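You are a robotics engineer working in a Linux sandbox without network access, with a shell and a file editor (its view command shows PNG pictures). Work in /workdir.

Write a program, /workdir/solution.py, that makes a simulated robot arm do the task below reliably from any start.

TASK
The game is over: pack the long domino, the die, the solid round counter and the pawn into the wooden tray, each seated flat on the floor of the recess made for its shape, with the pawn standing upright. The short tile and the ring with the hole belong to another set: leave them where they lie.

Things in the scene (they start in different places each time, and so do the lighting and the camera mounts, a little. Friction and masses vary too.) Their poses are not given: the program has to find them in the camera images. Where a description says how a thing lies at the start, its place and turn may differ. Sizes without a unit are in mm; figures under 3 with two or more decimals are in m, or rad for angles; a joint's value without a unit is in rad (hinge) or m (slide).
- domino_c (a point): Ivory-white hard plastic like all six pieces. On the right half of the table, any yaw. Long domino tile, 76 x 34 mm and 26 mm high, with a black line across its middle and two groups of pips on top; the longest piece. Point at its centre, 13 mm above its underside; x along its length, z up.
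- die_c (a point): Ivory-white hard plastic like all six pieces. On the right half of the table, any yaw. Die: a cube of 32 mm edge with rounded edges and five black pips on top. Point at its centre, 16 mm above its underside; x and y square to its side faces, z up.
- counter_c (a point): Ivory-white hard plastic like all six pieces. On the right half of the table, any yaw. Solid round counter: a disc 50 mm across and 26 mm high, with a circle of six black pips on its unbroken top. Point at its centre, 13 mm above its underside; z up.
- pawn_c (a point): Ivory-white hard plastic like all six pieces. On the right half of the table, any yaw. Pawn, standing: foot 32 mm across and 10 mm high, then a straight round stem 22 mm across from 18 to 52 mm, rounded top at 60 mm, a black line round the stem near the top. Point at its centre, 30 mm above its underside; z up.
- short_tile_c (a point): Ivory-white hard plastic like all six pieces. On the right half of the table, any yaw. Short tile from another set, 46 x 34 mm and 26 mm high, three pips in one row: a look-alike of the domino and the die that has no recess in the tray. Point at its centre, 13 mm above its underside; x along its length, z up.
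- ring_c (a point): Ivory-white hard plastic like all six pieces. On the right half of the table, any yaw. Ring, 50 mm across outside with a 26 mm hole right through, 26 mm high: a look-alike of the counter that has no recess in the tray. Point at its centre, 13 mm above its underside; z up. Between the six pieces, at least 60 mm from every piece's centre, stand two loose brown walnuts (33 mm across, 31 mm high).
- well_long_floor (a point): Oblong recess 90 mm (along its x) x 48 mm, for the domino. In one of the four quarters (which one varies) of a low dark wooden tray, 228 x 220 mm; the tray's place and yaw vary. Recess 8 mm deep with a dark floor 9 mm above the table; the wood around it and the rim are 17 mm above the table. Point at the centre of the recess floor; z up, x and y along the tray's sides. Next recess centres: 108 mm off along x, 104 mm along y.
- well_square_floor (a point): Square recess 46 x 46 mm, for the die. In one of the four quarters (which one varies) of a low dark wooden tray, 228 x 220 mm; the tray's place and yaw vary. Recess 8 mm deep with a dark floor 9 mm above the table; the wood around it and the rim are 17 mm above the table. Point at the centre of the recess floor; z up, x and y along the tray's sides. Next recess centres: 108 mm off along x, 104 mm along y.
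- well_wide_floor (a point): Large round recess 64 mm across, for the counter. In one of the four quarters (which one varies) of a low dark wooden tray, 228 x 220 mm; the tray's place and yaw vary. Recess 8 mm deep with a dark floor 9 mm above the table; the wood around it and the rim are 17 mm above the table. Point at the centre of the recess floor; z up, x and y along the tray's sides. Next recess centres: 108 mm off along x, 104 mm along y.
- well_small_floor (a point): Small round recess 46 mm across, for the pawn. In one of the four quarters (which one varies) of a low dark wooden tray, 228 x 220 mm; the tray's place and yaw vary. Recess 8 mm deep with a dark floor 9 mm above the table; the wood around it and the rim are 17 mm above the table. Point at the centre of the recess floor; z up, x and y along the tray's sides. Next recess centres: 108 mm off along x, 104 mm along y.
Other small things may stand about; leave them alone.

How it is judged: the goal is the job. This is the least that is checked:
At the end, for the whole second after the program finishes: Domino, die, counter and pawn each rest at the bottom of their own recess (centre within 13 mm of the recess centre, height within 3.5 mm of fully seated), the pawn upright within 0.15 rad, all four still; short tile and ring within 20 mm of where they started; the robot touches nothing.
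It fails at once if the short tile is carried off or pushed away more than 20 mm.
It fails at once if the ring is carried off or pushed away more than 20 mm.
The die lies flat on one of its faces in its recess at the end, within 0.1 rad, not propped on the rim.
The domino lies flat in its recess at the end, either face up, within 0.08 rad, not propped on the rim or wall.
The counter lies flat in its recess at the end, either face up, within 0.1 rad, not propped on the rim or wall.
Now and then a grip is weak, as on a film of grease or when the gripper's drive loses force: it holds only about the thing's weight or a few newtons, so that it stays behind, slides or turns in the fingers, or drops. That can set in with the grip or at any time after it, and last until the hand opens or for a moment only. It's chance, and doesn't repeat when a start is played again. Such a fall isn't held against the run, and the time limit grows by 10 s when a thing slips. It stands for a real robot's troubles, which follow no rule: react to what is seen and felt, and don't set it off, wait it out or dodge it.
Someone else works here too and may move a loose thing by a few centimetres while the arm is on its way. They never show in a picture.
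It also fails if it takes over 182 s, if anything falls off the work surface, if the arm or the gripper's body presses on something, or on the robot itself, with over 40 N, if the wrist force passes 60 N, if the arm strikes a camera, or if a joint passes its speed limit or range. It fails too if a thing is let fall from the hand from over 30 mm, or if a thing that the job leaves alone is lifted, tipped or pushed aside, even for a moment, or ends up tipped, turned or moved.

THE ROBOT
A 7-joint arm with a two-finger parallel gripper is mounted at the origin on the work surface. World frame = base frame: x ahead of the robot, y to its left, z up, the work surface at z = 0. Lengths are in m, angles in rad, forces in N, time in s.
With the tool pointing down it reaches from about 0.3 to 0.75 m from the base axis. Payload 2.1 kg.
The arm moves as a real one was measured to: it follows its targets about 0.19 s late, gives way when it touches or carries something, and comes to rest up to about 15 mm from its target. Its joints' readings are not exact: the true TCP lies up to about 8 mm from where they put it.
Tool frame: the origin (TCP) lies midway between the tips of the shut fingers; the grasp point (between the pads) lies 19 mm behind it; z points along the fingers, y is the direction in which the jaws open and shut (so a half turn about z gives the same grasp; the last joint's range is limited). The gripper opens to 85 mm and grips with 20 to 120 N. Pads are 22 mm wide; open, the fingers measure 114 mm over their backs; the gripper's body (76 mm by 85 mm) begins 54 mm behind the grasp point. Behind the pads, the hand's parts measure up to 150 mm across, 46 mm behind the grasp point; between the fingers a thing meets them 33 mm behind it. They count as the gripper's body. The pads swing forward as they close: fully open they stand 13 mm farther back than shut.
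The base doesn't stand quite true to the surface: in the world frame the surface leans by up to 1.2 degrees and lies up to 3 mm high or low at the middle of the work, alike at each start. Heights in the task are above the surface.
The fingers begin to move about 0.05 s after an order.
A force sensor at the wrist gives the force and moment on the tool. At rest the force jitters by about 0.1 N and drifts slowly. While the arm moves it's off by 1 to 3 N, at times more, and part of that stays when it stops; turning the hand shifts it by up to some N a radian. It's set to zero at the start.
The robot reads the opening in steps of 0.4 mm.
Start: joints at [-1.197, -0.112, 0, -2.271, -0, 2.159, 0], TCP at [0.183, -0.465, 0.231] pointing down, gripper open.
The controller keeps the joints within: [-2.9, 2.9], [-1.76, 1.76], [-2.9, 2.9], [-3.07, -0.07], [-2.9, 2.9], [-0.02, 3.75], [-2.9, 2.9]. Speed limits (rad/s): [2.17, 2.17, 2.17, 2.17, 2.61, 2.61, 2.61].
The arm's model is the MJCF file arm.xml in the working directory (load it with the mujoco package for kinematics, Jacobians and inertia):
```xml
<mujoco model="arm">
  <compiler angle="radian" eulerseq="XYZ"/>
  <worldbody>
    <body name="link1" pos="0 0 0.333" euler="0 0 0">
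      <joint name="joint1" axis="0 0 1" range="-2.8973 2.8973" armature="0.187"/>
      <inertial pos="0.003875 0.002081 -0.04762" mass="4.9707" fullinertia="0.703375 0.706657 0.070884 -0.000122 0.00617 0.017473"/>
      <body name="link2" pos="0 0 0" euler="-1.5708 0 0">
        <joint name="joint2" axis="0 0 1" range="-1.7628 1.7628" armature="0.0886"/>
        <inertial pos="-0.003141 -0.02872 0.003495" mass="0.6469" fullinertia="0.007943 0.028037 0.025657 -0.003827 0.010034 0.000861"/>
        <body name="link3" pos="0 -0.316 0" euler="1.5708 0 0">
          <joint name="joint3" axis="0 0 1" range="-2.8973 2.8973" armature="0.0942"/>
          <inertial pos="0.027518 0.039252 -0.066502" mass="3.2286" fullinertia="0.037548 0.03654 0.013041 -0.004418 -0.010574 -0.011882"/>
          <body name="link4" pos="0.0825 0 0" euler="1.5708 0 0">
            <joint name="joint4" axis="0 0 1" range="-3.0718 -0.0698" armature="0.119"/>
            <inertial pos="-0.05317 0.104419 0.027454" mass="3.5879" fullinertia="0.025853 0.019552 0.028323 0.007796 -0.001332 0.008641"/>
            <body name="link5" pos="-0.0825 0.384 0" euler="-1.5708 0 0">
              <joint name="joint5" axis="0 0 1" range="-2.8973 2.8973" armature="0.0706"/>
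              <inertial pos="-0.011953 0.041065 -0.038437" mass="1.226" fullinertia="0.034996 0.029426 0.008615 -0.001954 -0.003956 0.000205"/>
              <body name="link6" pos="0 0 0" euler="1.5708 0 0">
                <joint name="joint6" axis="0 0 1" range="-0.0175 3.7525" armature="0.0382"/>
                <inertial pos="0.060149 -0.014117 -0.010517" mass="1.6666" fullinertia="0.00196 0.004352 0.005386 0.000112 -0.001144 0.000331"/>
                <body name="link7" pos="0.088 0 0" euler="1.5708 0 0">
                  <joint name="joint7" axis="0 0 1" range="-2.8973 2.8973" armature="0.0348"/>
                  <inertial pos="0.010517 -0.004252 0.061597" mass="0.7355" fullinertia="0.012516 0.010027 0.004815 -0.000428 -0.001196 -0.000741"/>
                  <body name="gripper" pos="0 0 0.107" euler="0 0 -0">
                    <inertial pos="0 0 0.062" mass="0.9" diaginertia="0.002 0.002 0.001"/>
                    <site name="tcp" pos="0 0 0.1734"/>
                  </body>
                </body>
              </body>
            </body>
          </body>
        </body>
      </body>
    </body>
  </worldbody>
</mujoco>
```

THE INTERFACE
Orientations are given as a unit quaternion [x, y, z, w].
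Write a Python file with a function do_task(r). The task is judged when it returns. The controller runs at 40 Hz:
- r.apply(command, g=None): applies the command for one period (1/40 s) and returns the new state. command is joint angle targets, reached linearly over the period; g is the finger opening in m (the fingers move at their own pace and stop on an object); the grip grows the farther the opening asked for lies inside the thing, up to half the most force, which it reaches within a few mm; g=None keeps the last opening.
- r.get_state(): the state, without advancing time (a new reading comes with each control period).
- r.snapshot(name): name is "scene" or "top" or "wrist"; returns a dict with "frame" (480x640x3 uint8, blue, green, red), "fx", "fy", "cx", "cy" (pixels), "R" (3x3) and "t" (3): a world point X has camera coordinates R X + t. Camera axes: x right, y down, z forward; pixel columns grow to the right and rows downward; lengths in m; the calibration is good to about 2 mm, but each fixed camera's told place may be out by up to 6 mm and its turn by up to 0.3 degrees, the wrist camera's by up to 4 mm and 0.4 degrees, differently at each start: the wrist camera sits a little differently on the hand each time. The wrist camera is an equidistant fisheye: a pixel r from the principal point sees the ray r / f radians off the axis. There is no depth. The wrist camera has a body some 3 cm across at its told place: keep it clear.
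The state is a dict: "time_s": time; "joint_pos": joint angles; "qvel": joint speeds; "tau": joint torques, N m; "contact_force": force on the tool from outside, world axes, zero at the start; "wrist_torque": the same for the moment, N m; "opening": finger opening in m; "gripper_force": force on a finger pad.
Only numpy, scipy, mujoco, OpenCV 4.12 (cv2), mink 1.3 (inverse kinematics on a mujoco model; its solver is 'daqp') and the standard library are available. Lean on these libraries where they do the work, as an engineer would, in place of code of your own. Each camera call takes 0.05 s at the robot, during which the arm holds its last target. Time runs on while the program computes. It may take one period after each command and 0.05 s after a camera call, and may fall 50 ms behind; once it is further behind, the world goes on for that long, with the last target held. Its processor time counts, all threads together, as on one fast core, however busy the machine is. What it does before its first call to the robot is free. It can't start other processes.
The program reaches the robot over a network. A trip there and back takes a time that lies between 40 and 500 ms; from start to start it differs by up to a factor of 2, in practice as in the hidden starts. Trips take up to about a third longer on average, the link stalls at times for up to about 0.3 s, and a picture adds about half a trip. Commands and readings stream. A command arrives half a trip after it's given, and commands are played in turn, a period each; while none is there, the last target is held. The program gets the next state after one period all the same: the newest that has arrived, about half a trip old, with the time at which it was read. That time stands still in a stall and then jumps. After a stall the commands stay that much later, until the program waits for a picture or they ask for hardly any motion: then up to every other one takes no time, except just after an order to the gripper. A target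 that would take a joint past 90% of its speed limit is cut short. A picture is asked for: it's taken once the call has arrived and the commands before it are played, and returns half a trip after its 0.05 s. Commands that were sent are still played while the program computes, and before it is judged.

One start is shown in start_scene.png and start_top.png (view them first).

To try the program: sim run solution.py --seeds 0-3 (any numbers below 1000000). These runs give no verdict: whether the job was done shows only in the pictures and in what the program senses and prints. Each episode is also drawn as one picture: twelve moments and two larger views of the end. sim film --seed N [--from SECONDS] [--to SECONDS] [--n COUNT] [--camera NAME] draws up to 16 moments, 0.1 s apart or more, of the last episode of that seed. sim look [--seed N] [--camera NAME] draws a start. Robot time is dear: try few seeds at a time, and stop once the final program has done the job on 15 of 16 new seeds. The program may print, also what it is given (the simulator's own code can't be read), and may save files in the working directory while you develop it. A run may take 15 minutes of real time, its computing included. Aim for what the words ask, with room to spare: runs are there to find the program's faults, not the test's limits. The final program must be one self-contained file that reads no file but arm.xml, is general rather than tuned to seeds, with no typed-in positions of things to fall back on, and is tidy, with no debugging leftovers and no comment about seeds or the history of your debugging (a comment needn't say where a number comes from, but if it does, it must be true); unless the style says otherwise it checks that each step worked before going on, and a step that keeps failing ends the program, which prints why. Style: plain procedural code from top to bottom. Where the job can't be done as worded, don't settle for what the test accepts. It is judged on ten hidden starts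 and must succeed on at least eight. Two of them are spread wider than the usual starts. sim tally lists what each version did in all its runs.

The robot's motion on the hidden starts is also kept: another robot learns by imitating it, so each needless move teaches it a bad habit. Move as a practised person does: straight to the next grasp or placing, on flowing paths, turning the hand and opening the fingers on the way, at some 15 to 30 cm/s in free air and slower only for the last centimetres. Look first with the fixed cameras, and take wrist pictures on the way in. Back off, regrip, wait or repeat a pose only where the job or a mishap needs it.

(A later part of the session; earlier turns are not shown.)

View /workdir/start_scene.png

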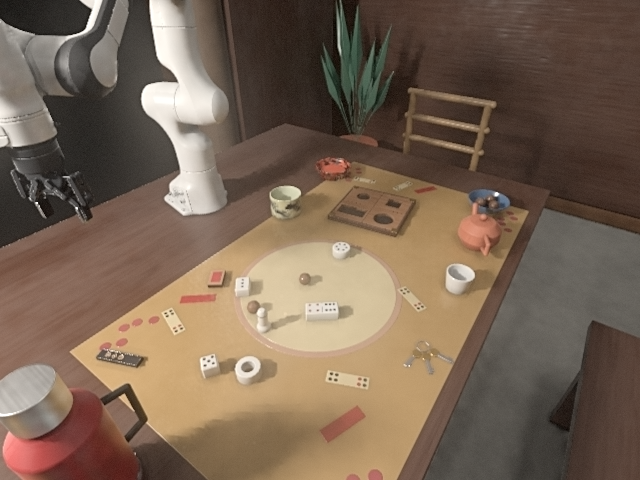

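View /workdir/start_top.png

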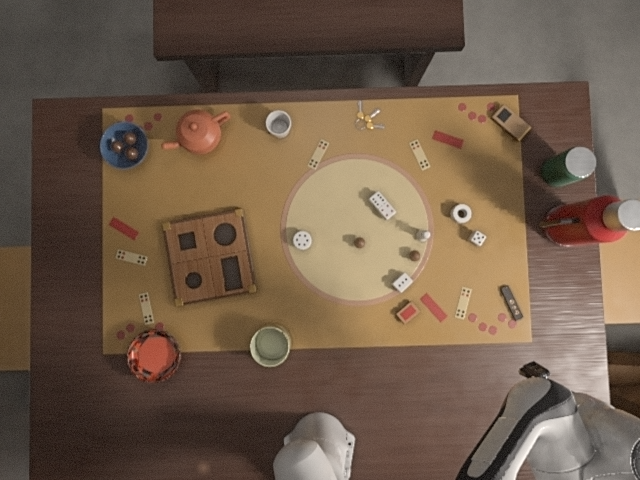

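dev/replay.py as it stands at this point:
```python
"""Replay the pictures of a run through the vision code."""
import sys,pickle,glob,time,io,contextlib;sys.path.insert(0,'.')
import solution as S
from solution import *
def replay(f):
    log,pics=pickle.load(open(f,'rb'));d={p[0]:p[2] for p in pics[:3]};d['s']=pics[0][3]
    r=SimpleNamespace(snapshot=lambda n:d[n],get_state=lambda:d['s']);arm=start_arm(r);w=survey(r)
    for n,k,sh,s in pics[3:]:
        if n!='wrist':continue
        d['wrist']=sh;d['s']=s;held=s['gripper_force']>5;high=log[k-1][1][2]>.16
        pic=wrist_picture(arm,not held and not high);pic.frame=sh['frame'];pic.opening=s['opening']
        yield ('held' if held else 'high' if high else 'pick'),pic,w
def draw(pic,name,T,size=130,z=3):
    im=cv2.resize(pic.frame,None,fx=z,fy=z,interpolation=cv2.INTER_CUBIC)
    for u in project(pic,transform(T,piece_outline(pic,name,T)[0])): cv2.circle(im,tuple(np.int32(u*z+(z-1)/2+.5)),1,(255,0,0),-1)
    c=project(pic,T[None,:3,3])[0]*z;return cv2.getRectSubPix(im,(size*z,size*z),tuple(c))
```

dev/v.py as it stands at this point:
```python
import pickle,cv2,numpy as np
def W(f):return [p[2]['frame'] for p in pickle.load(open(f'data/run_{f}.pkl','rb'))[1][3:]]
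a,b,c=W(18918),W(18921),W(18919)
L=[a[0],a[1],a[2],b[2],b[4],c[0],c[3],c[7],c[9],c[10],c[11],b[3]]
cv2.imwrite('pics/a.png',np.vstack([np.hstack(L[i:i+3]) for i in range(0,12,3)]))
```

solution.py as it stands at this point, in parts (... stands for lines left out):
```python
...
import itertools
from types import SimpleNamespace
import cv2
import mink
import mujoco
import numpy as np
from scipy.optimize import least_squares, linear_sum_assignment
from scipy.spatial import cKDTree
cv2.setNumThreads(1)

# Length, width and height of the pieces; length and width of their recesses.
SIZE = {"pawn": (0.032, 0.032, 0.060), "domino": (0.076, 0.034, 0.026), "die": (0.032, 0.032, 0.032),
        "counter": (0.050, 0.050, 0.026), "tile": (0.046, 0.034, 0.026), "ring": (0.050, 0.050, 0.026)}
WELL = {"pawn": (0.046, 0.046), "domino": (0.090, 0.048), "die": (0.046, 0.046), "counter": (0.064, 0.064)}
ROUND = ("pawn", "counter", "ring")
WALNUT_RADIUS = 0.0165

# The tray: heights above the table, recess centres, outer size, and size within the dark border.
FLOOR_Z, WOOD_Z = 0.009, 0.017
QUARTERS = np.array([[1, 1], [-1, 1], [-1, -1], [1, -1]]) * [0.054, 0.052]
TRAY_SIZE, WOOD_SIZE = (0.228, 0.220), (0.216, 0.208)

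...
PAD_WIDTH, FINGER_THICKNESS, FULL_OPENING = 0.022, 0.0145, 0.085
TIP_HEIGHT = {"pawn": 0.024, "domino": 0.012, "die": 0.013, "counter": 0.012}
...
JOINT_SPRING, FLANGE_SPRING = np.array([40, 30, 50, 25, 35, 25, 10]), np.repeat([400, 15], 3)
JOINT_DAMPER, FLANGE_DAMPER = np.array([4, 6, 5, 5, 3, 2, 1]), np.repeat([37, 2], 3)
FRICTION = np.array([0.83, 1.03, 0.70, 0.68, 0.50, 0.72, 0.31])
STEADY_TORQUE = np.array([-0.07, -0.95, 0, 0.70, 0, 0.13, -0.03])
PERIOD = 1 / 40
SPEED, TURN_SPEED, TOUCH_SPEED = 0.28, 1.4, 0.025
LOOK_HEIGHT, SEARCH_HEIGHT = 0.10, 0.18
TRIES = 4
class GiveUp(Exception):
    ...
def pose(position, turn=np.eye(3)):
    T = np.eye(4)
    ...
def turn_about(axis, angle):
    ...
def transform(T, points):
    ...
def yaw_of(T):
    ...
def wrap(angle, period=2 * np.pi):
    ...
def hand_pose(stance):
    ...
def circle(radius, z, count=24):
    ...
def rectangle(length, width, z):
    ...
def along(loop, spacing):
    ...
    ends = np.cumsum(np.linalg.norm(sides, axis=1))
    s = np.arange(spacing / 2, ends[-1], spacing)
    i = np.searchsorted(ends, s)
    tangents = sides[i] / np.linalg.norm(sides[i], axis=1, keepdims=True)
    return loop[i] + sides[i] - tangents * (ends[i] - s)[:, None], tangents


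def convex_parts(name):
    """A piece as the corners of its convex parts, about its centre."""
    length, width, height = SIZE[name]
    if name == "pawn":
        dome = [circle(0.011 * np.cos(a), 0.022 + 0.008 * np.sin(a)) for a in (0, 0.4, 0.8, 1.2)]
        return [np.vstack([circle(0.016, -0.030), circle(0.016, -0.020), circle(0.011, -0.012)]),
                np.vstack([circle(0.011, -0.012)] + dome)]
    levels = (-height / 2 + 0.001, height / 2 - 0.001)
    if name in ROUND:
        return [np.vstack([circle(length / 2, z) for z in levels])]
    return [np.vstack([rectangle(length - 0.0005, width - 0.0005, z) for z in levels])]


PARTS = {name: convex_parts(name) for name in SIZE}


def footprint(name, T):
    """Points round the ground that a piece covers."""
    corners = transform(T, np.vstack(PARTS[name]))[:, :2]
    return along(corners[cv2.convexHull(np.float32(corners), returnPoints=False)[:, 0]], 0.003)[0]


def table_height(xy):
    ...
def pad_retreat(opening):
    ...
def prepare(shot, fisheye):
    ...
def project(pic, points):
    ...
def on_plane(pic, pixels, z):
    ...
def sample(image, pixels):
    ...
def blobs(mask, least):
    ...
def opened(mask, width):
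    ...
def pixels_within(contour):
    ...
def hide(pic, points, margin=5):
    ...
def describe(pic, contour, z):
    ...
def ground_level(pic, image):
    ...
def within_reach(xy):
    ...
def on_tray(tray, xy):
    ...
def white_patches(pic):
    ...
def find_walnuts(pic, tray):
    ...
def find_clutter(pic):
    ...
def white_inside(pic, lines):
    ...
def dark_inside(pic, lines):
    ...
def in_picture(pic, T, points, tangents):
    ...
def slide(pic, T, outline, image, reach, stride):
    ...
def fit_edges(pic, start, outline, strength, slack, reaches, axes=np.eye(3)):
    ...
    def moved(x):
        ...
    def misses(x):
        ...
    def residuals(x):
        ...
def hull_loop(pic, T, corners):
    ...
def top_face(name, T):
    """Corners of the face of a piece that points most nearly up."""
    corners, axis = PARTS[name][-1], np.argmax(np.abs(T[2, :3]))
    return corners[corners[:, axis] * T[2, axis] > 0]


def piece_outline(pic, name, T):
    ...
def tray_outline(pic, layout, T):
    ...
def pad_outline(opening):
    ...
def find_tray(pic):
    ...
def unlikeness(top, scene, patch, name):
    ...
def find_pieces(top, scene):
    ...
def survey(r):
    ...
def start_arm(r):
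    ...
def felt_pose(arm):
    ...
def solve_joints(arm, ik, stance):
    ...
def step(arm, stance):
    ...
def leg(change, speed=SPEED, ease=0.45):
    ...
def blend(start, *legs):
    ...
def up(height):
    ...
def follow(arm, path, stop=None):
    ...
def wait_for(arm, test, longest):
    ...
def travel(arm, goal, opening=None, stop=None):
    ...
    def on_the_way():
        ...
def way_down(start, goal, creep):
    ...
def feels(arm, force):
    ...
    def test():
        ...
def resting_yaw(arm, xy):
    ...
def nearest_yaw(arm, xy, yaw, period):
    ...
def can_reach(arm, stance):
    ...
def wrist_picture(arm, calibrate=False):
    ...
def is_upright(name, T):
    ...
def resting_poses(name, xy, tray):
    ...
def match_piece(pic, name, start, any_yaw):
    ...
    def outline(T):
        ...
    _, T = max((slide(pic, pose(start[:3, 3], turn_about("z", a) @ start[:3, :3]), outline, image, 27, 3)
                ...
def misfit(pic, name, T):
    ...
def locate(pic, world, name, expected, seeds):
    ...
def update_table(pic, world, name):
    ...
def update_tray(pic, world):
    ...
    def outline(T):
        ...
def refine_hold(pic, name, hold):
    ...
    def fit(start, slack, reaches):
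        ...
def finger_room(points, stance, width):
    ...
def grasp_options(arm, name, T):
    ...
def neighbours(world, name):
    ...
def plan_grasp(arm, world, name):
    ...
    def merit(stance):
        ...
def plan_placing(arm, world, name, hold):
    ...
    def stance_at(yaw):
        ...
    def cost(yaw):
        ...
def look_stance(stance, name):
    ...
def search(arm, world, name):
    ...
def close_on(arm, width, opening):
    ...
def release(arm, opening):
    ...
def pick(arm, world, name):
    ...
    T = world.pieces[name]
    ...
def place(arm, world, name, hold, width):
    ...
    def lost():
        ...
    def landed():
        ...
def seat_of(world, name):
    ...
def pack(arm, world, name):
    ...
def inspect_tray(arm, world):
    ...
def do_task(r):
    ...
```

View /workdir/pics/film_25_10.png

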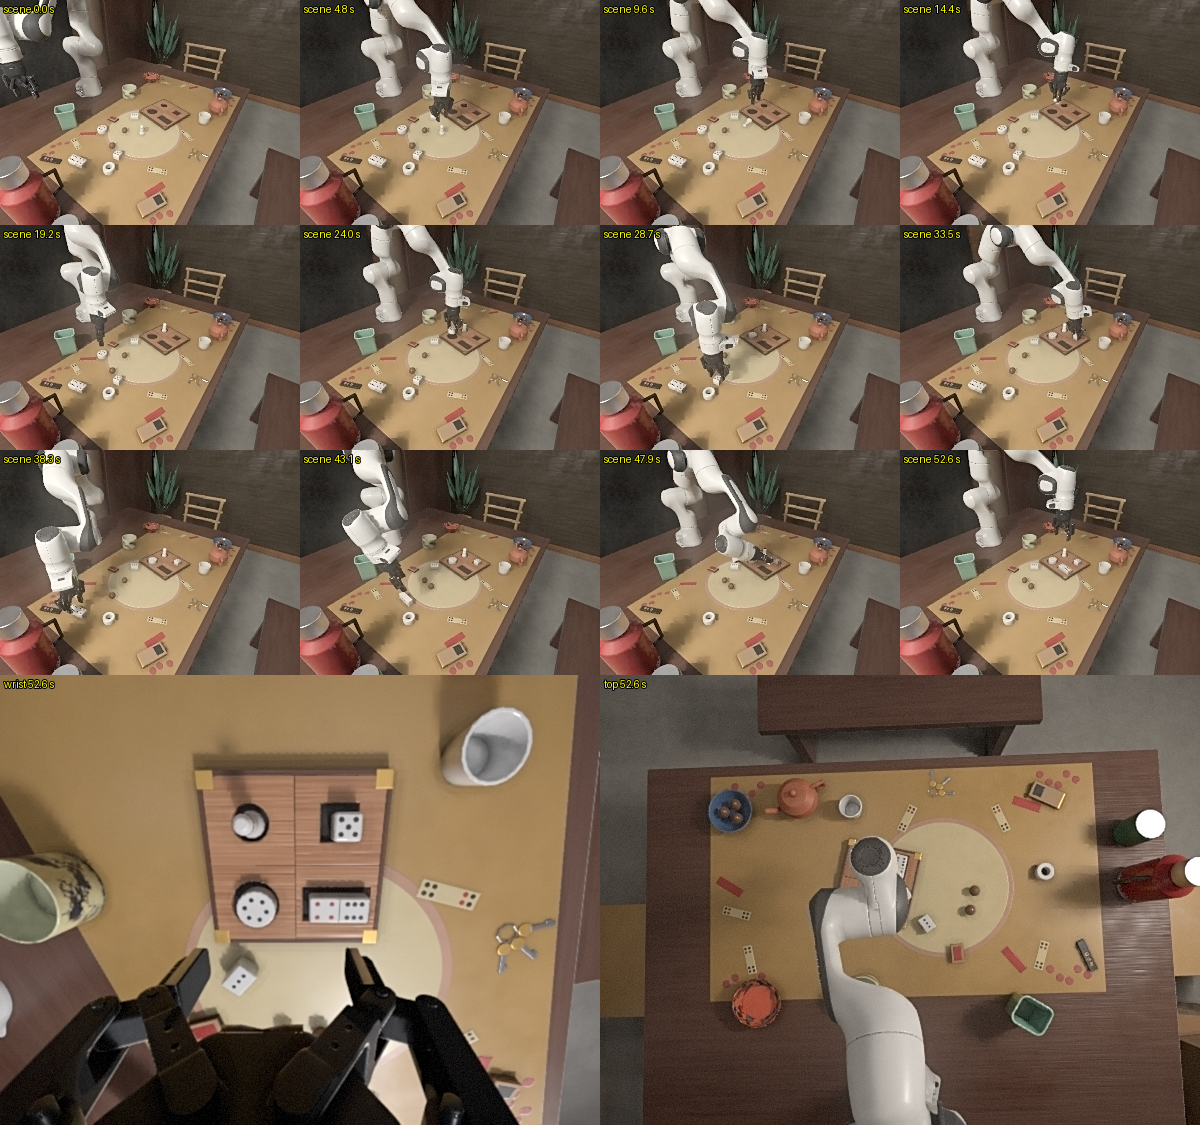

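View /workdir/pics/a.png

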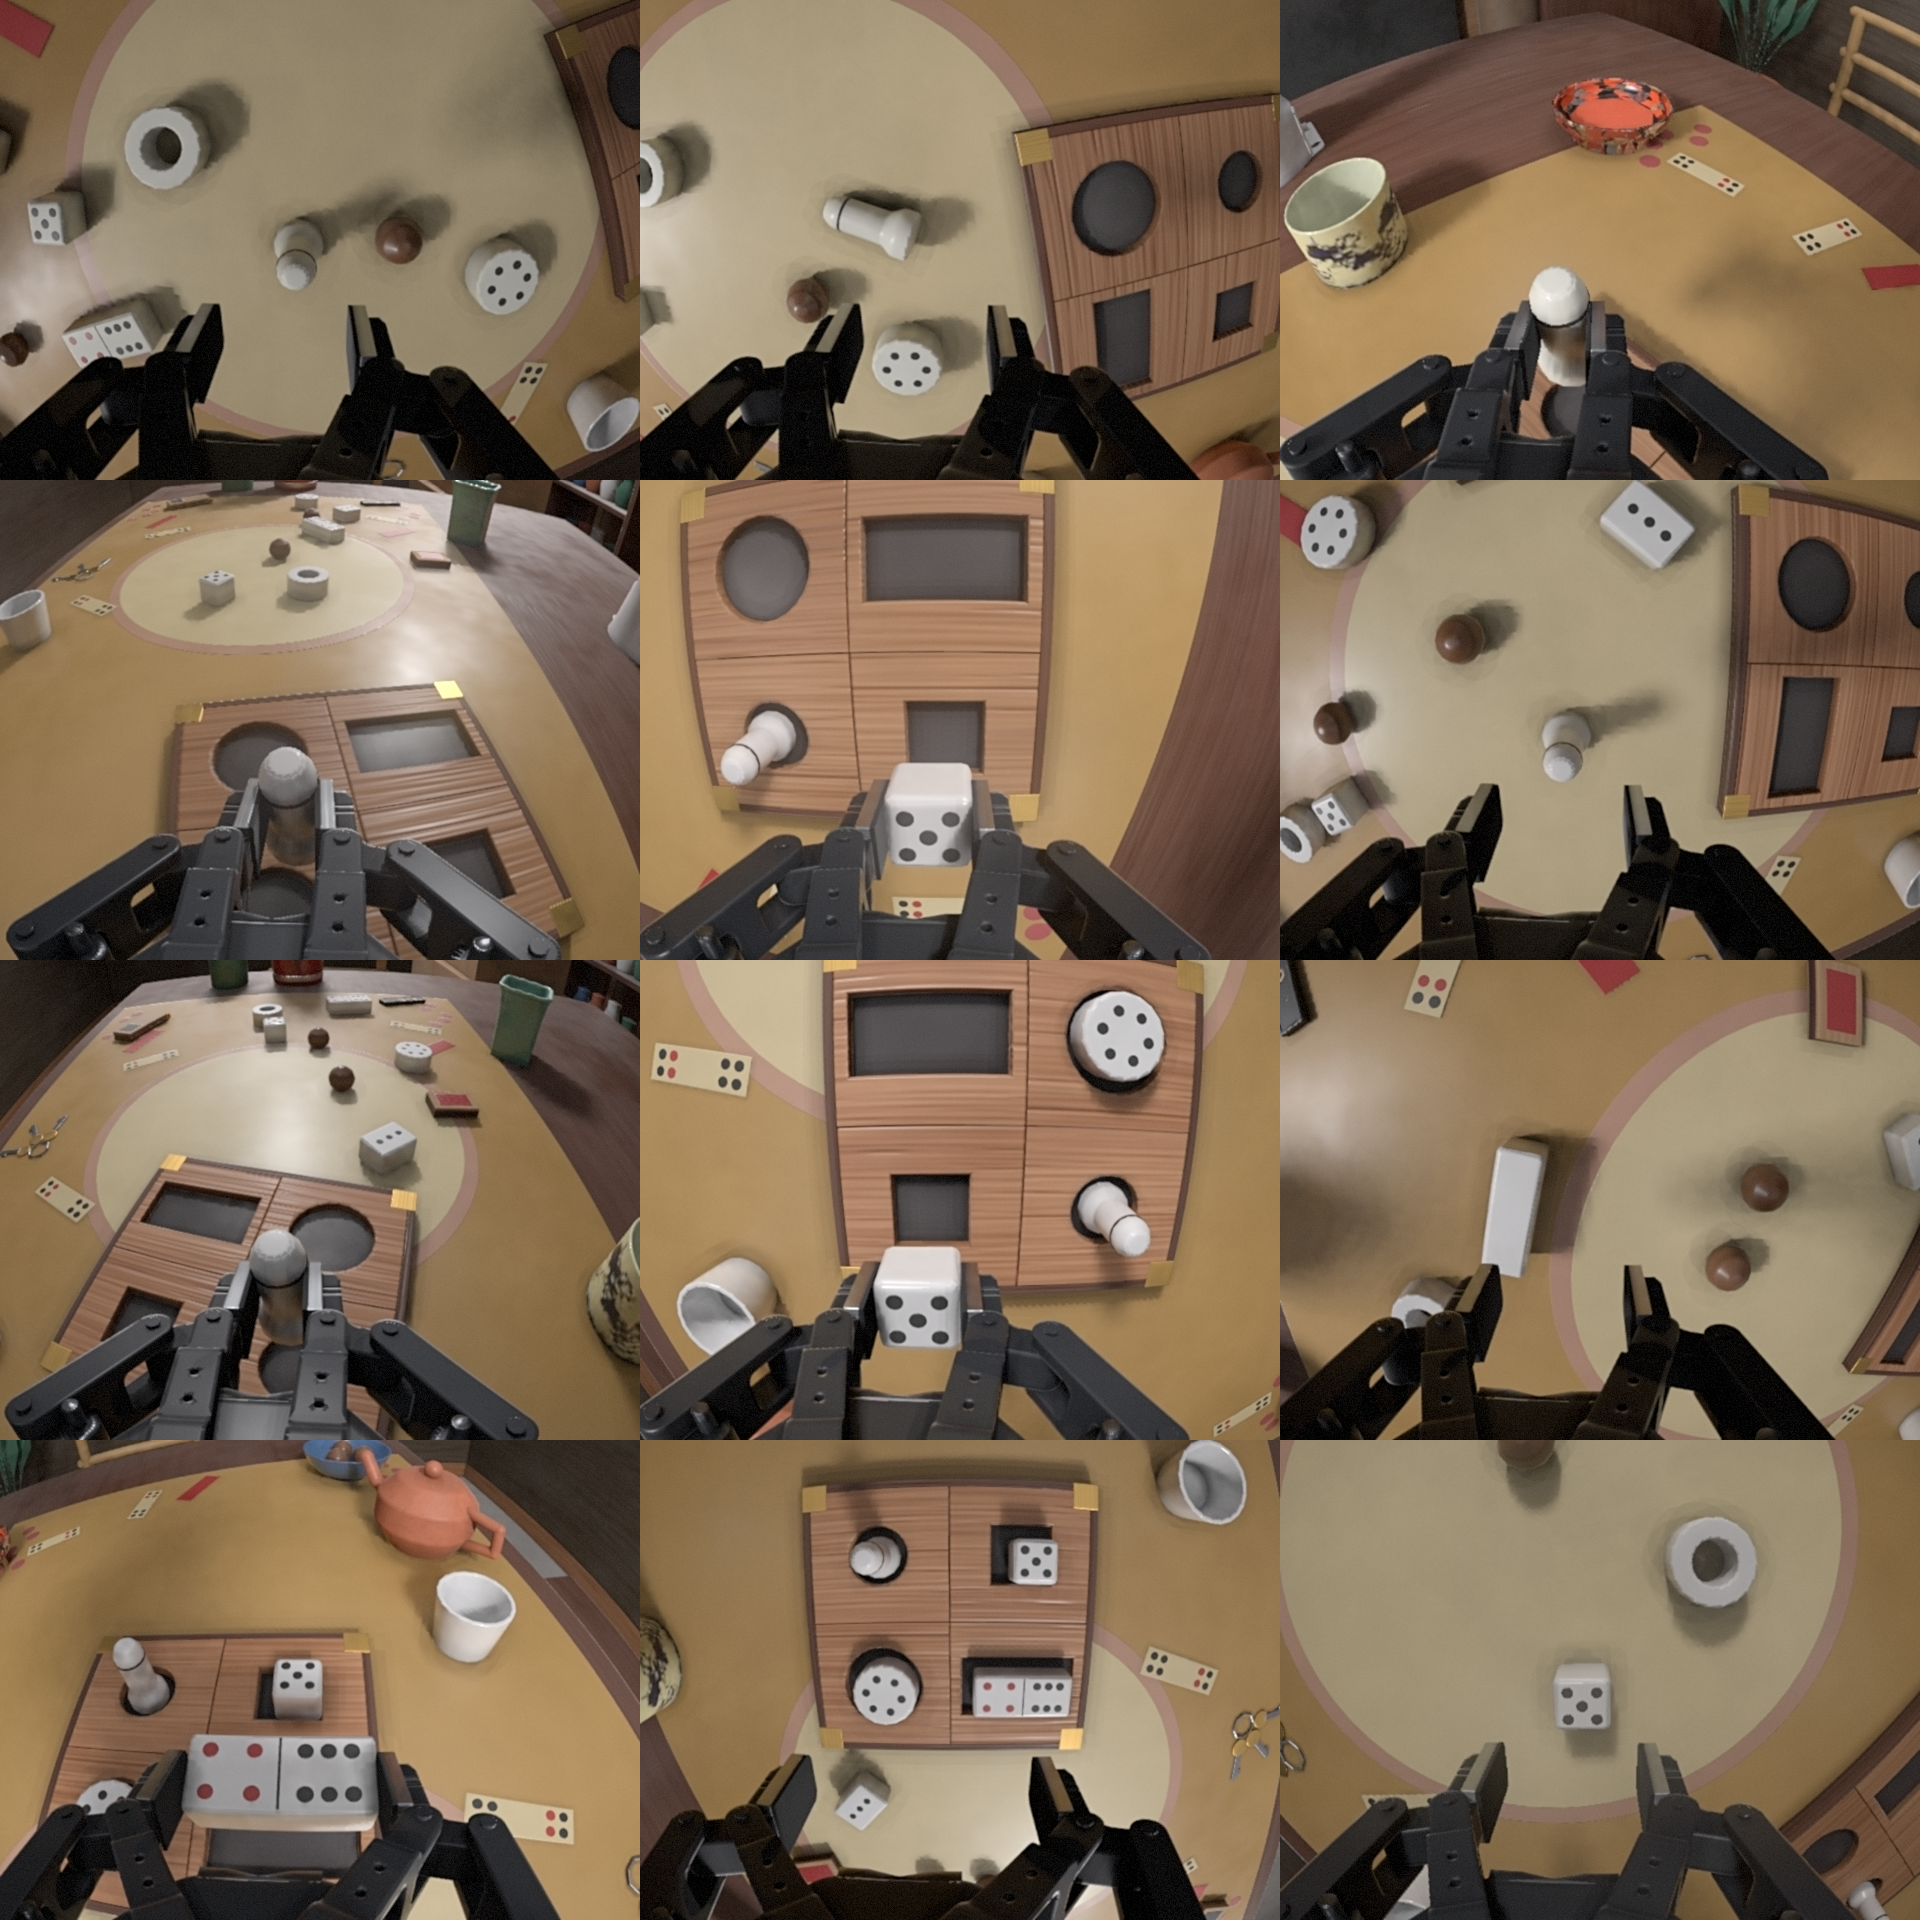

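```bash
cd /workdir; python - <<'E'
s=open('solution.py').read()
a=s.index('def convex_parts');b=s.index('def footprint')
s=s[:a]+'''def rounded_slice(name, angle):
    """The upper level section of a piece, at an angle (0: side, pi/2: top) round its rounded edge."""
    (length, width, height), radius = SIZE[name], EDGE_RADIUS[name]
    z, bulge = height / 2 - radius * (1 - np.sin(angle)), radius * np.cos(angle)
    if name in ROUND:
        return circle(length / 2 - radius + bulge, z)
    return (rectangle(length - 2 * radius, width - 2 * radius, z)[:, None] + circle(bulge, 0, 8)).reshape(-1, 3)


def convex_parts(name):
    """A piece as the corners of its convex parts, about its centre."""
    if name == "pawn":
        dome = [circle(0.011 - D * (1 - np.cos(a)), 0.022 + 0.008 * np.sin(a)) for a in (0, 0.4, 0.8, 1.2, 1.57)]
        return [np.vstack([circle(FR - CH, -0.030), circle(FR, -0.030 + CH), circle(FR, -0.020), circle(0.011, -0.012)]),
                np.vstack([circle(0.011, -0.012)] + dome)]
    upper = np.vstack([rounded_slice(name, angle) for angle in np.radians([0, 30, 60, 90])])
    return [np.vstack([upper, upper * [1, 1, -1]])]


D, FR, CH = 0.008, 0.016, 0.001
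PARTS = {name: convex_parts(name) for name in SIZE}


'''+s[b:]
s=s.replace('WALNUT_RADIUS =','EDGE_RADIUS = {"domino": 0.002, "die": 0.003, "counter": 0.002, "tile": 0.002, "ring": 0.002}\nWALNUT_RADIUS =',1)
s=s.replace('''    """Corners of the face of a piece that points most nearly up."""
    corners, axis = PARTS[name][-1], np.argmax(np.abs(T[2, :3]))
    return corners[corners[:, axis] * T[2, axis] > 0]''','''    """Corners of the face of a piece that points most nearly up, with its rounded edges."""
    corners, axis = PARTS[name][-1], np.argmax(np.abs(T[2, :3]))
    height = corners[:, axis] * np.sign(T[2, axis])
    return corners[height > (0 if name in ROUND and axis != 2 else height.max() - TF * EDGE_RADIUS.get(name, 0.008))]''').replace("D, FR, CH =","TF = 0.6\nD, FR, CH =")
open('solution.py','w').write(s)
E
cat > dev/t10.py <<'E'
from replay import *
import collections,pickle
C=collections.defaultdict(list)
with contextlib.redirect_stdout(io.StringIO()):
 for f in ('9665','9663','11811','11815','11814','11812','13909','13945','18921','18919'):
  for kind,pic,w in replay(f'data/run_{f}.pkl'):
    if kind=='high':break
    if kind=='pick':
        name=min(w.pieces,key=lambda n:np.linalg.norm(w.pieces[n][:2,3]-pic.hand[:2,3]))
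        update_table(pic,w,name);T=w.pieces[name]
        if is_upright(name,T) and T[2,3]<SIZE[name][2]/2+.006:C[name].append((0,pic,T.copy()))
    if kind=='held' and pic.hand[2,2]<-.99:
        wd=pic.opening+.001;name='pawn' if wd<.026 else 'die' if wd<.033 else 'domino' if wd<.04 else 'counter';hold=pose([0,0,TIP_HEIGHT[name]-pad_retreat(wd)-SIZE[name][2]/2],np.diag([1,-1,-1]))
        C[name].append((1,pic,pic.hand@hold))
def ev(name):
    S.PARTS[name]=S.convex_parts(name);R=[[],[]]
    for h,pic,T in C[name]:
        sc,T2=fit_edges(pic,T,lambda T:piece_outline(pic,name,T),white_inside,[.004,.001,.0007,0,0,0] if h else [.01,.01,.0007,0,0,.1*(name not in ROUND)],(10,5,3) if h else (6,3),pic.hand[:3,:3] if h else np.eye(3))
        R[h].append((sc,(np.linalg.inv(pic.hand)@(T2-T))[0,3]*1000))
    return ' | '.join('%.2f min %.2f dx %.1f sd %.1f'%(np.mean(r,0)[0],np.min(r,0)[0],np.mean(r,0)[1],np.std(r,0)[1]) for r in R)
for name in('die','domino','counter'):
  for r in(.001,.002,.003,.004):
    for tf in(.6,1.1):S.EDGE_RADIUS[name]=r;S.TF=tf;print(name,r,tf,ev(name))
for S.D,S.FR,S.CH in itertools.product((.004,.006,.008,.011),(.0155,.016),(.0005,.002)):print(S.D,S.FR,S.CH,ev('pawn'))
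E
python dev/t10.py
```

```text
die 0.001 0.6 0.62 min 0.10 dx -0.4 sd 0.7 | 0.51 min 0.40 dx -1.2 sd 1.5
die 0.001 1.1 0.63 min 0.10 dx -0.4 sd 0.7 | 0.51 min 0.41 dx -1.2 sd 1.5
die 0.002 0.6 0.71 min 0.10 dx -0.0 sd 0.6 | 0.63 min 0.43 dx -0.5 sd 1.4
die 0.002 1.1 0.71 min 0.10 dx 0.0 sd 0.6 | 0.66 min 0.44 dx -0.5 sd 1.4
die 0.003 0.6 0.75 min 0.10 dx 0.1 sd 0.4 | 0.71 min 0.60 dx -0.4 sd 1.6
die 0.003 1.1 0.76 min 0.10 dx 0.2 sd 0.4 | 0.77 min 0.67 dx -0.4 sd 1.6
die 0.004 0.6 0.75 min 0.10 dx 0.3 sd 0.3 | 0.51 min 0.31 dx -0.3 sd 1.5
die 0.004 1.1 0.77 min 0.10 dx 0.4 sd 0.3 | 0.58 min 0.41 dx -0.1 sd 1.4
domino 0.001 0.6 0.89 min 0.75 dx -0.2 sd 0.1 | 0.72 min 0.41 dx -1.8 sd 1.6
domino 0.001 1.1 0.88 min 0.74 dx -0.1 sd 0.2 | 0.74 min 0.34 dx -2.0 sd 1.8
domino 0.002 0.6 0.91 min 0.81 dx -0.0 sd 0.1 | 0.81 min 0.65 dx -2.2 sd 1.8
domino 0.002 1.1 0.91 min 0.80 dx 0.0 sd 0.2 | 0.82 min 0.47 dx -2.0 sd 1.7
domino 0.003 0.6 0.87 min 0.71 dx 0.1 sd 0.1 | 0.81 min 0.39 dx -2.5 sd 1.7
domino 0.003 1.1 0.90 min 0.79 dx 0.3 sd 0.3 | 0.85 min 0.53 dx -2.3 sd 1.6
domino 0.004 0.6 0.78 min 0.54 dx 0.5 sd 0.3 | 0.67 min 0.38 dx -1.9 sd 2.2
domino 0.004 1.1 0.87 min 0.75 dx 0.7 sd 0.3 | 0.68 min 0.38 dx -2.5 sd 1.4
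counter 0.001 0.6 0.91 min 0.77 dx -0.1 sd 0.1 | 0.78 min 0.63 dx -2.0 sd 1.3
counter 0.001 1.1 0.90 min 0.78 dx -0.0 sd 0.1 | 0.81 min 0.58 dx -1.9 sd 1.3
counter 0.002 0.6 0.93 min 0.82 dx 0.0 sd 0.1 | 0.83 min 0.69 dx -2.0 sd 1.3
counter 0.002 1.1 0.92 min 0.84 dx 0.1 sd 0.1 | 0.85 min 0.77 dx -2.0 sd 1.3
counter 0.003 0.6 0.92 min 0.84 dx 0.1 sd 0.1 | 0.71 min 0.44 dx -2.1 sd 1.4
counter 0.003 1.1 0.92 min 0.86 dx 0.3 sd 0.1 | 0.68 min 0.44 dx -1.7 sd 1.3
counter 0.004 0.6 0.87 min 0.78 dx 0.4 sd 0.1 | 0.61 min 0.47 dx -1.4 sd 1.5
counter 0.004 1.1 0.88 min 0.81 dx 0.7 sd 0.1 | 0.58 min 0.38 dx -0.8 sd 1.3
0.004 0.0155 0.0005 0.68 min 0.54 dx -0.5 sd 0.5 | 0.56 min 0.36 dx -2.8 sd 0.9
0.004 0.0155 0.002 0.68 min 0.58 dx -0.8 sd 0.3 | 0.57 min 0.41 dx -3.3 sd 0.9
0.004 0.016 0.0005 0.67 min 0.58 dx -0.0 sd 0.4 | 0.53 min 0.36 dx -2.3 sd 0.9
0.004 0.016 0.002 0.67 min 0.57 dx -0.2 sd 0.2 | 0.62 min 0.46 dx -2.8 sd 0.9
0.006 0.0155 0.0005 0.70 min 0.56 dx -1.0 sd 0.8 | 0.57 min 0.40 dx -2.7 sd 0.9
0.006 0.0155 0.002 0.70 min 0.55 dx -1.0 sd 0.8 | 0.55 min 0.41 dx -3.2 sd 1.0
0.006 0.016 0.0005 0.69 min 0.57 dx -0.0 sd 0.3 | 0.62 min 0.40 dx -2.2 sd 0.9
0.006 0.016 0.002 0.72 min 0.60 dx -0.4 sd 0.5 | 0.64 min 0.50 dx -2.7 sd 0.9
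0.008 0.0155 0.0005 0.71 min 0.57 dx -0.3 sd 0.8 | 0.54 min 0.39 dx -2.6 sd 1.0
0.008 0.0155 0.002 0.73 min 0.66 dx -0.5 sd 0.5 | 0.54 min 0.39 dx -3.2 sd 1.0
0.008 0.016 0.0005 0.73 min 0.62 dx 0.0 sd 0.2 | 0.60 min 0.48 dx -2.1 sd 0.9
0.008 0.016 0.002 0.74 min 0.62 dx -0.1 sd 0.2 | 0.61 min 0.53 dx -2.7 sd 0.9
0.011 0.0155 0.0005 0.75 min 0.61 dx -0.5 sd 0.7 | 0.48 min 0.30 dx -2.6 sd 1.0
0.011 0.0155 0.002 0.74 min 0.63 dx -0.4 sd 0.7 | 0.52 min 0.30 dx -3.3 sd 0.9
0.011 0.016 0.0005 0.75 min 0.60 dx 0.1 sd 0.1 | 0.59 min 0.49 dx -2.1 sd 1.0
0.011 0.016 0.002 0.76 min 0.62 dx -0.2 sd 0.5 | 0.56 min 0.41 dx -2.7 sd 0.9
```

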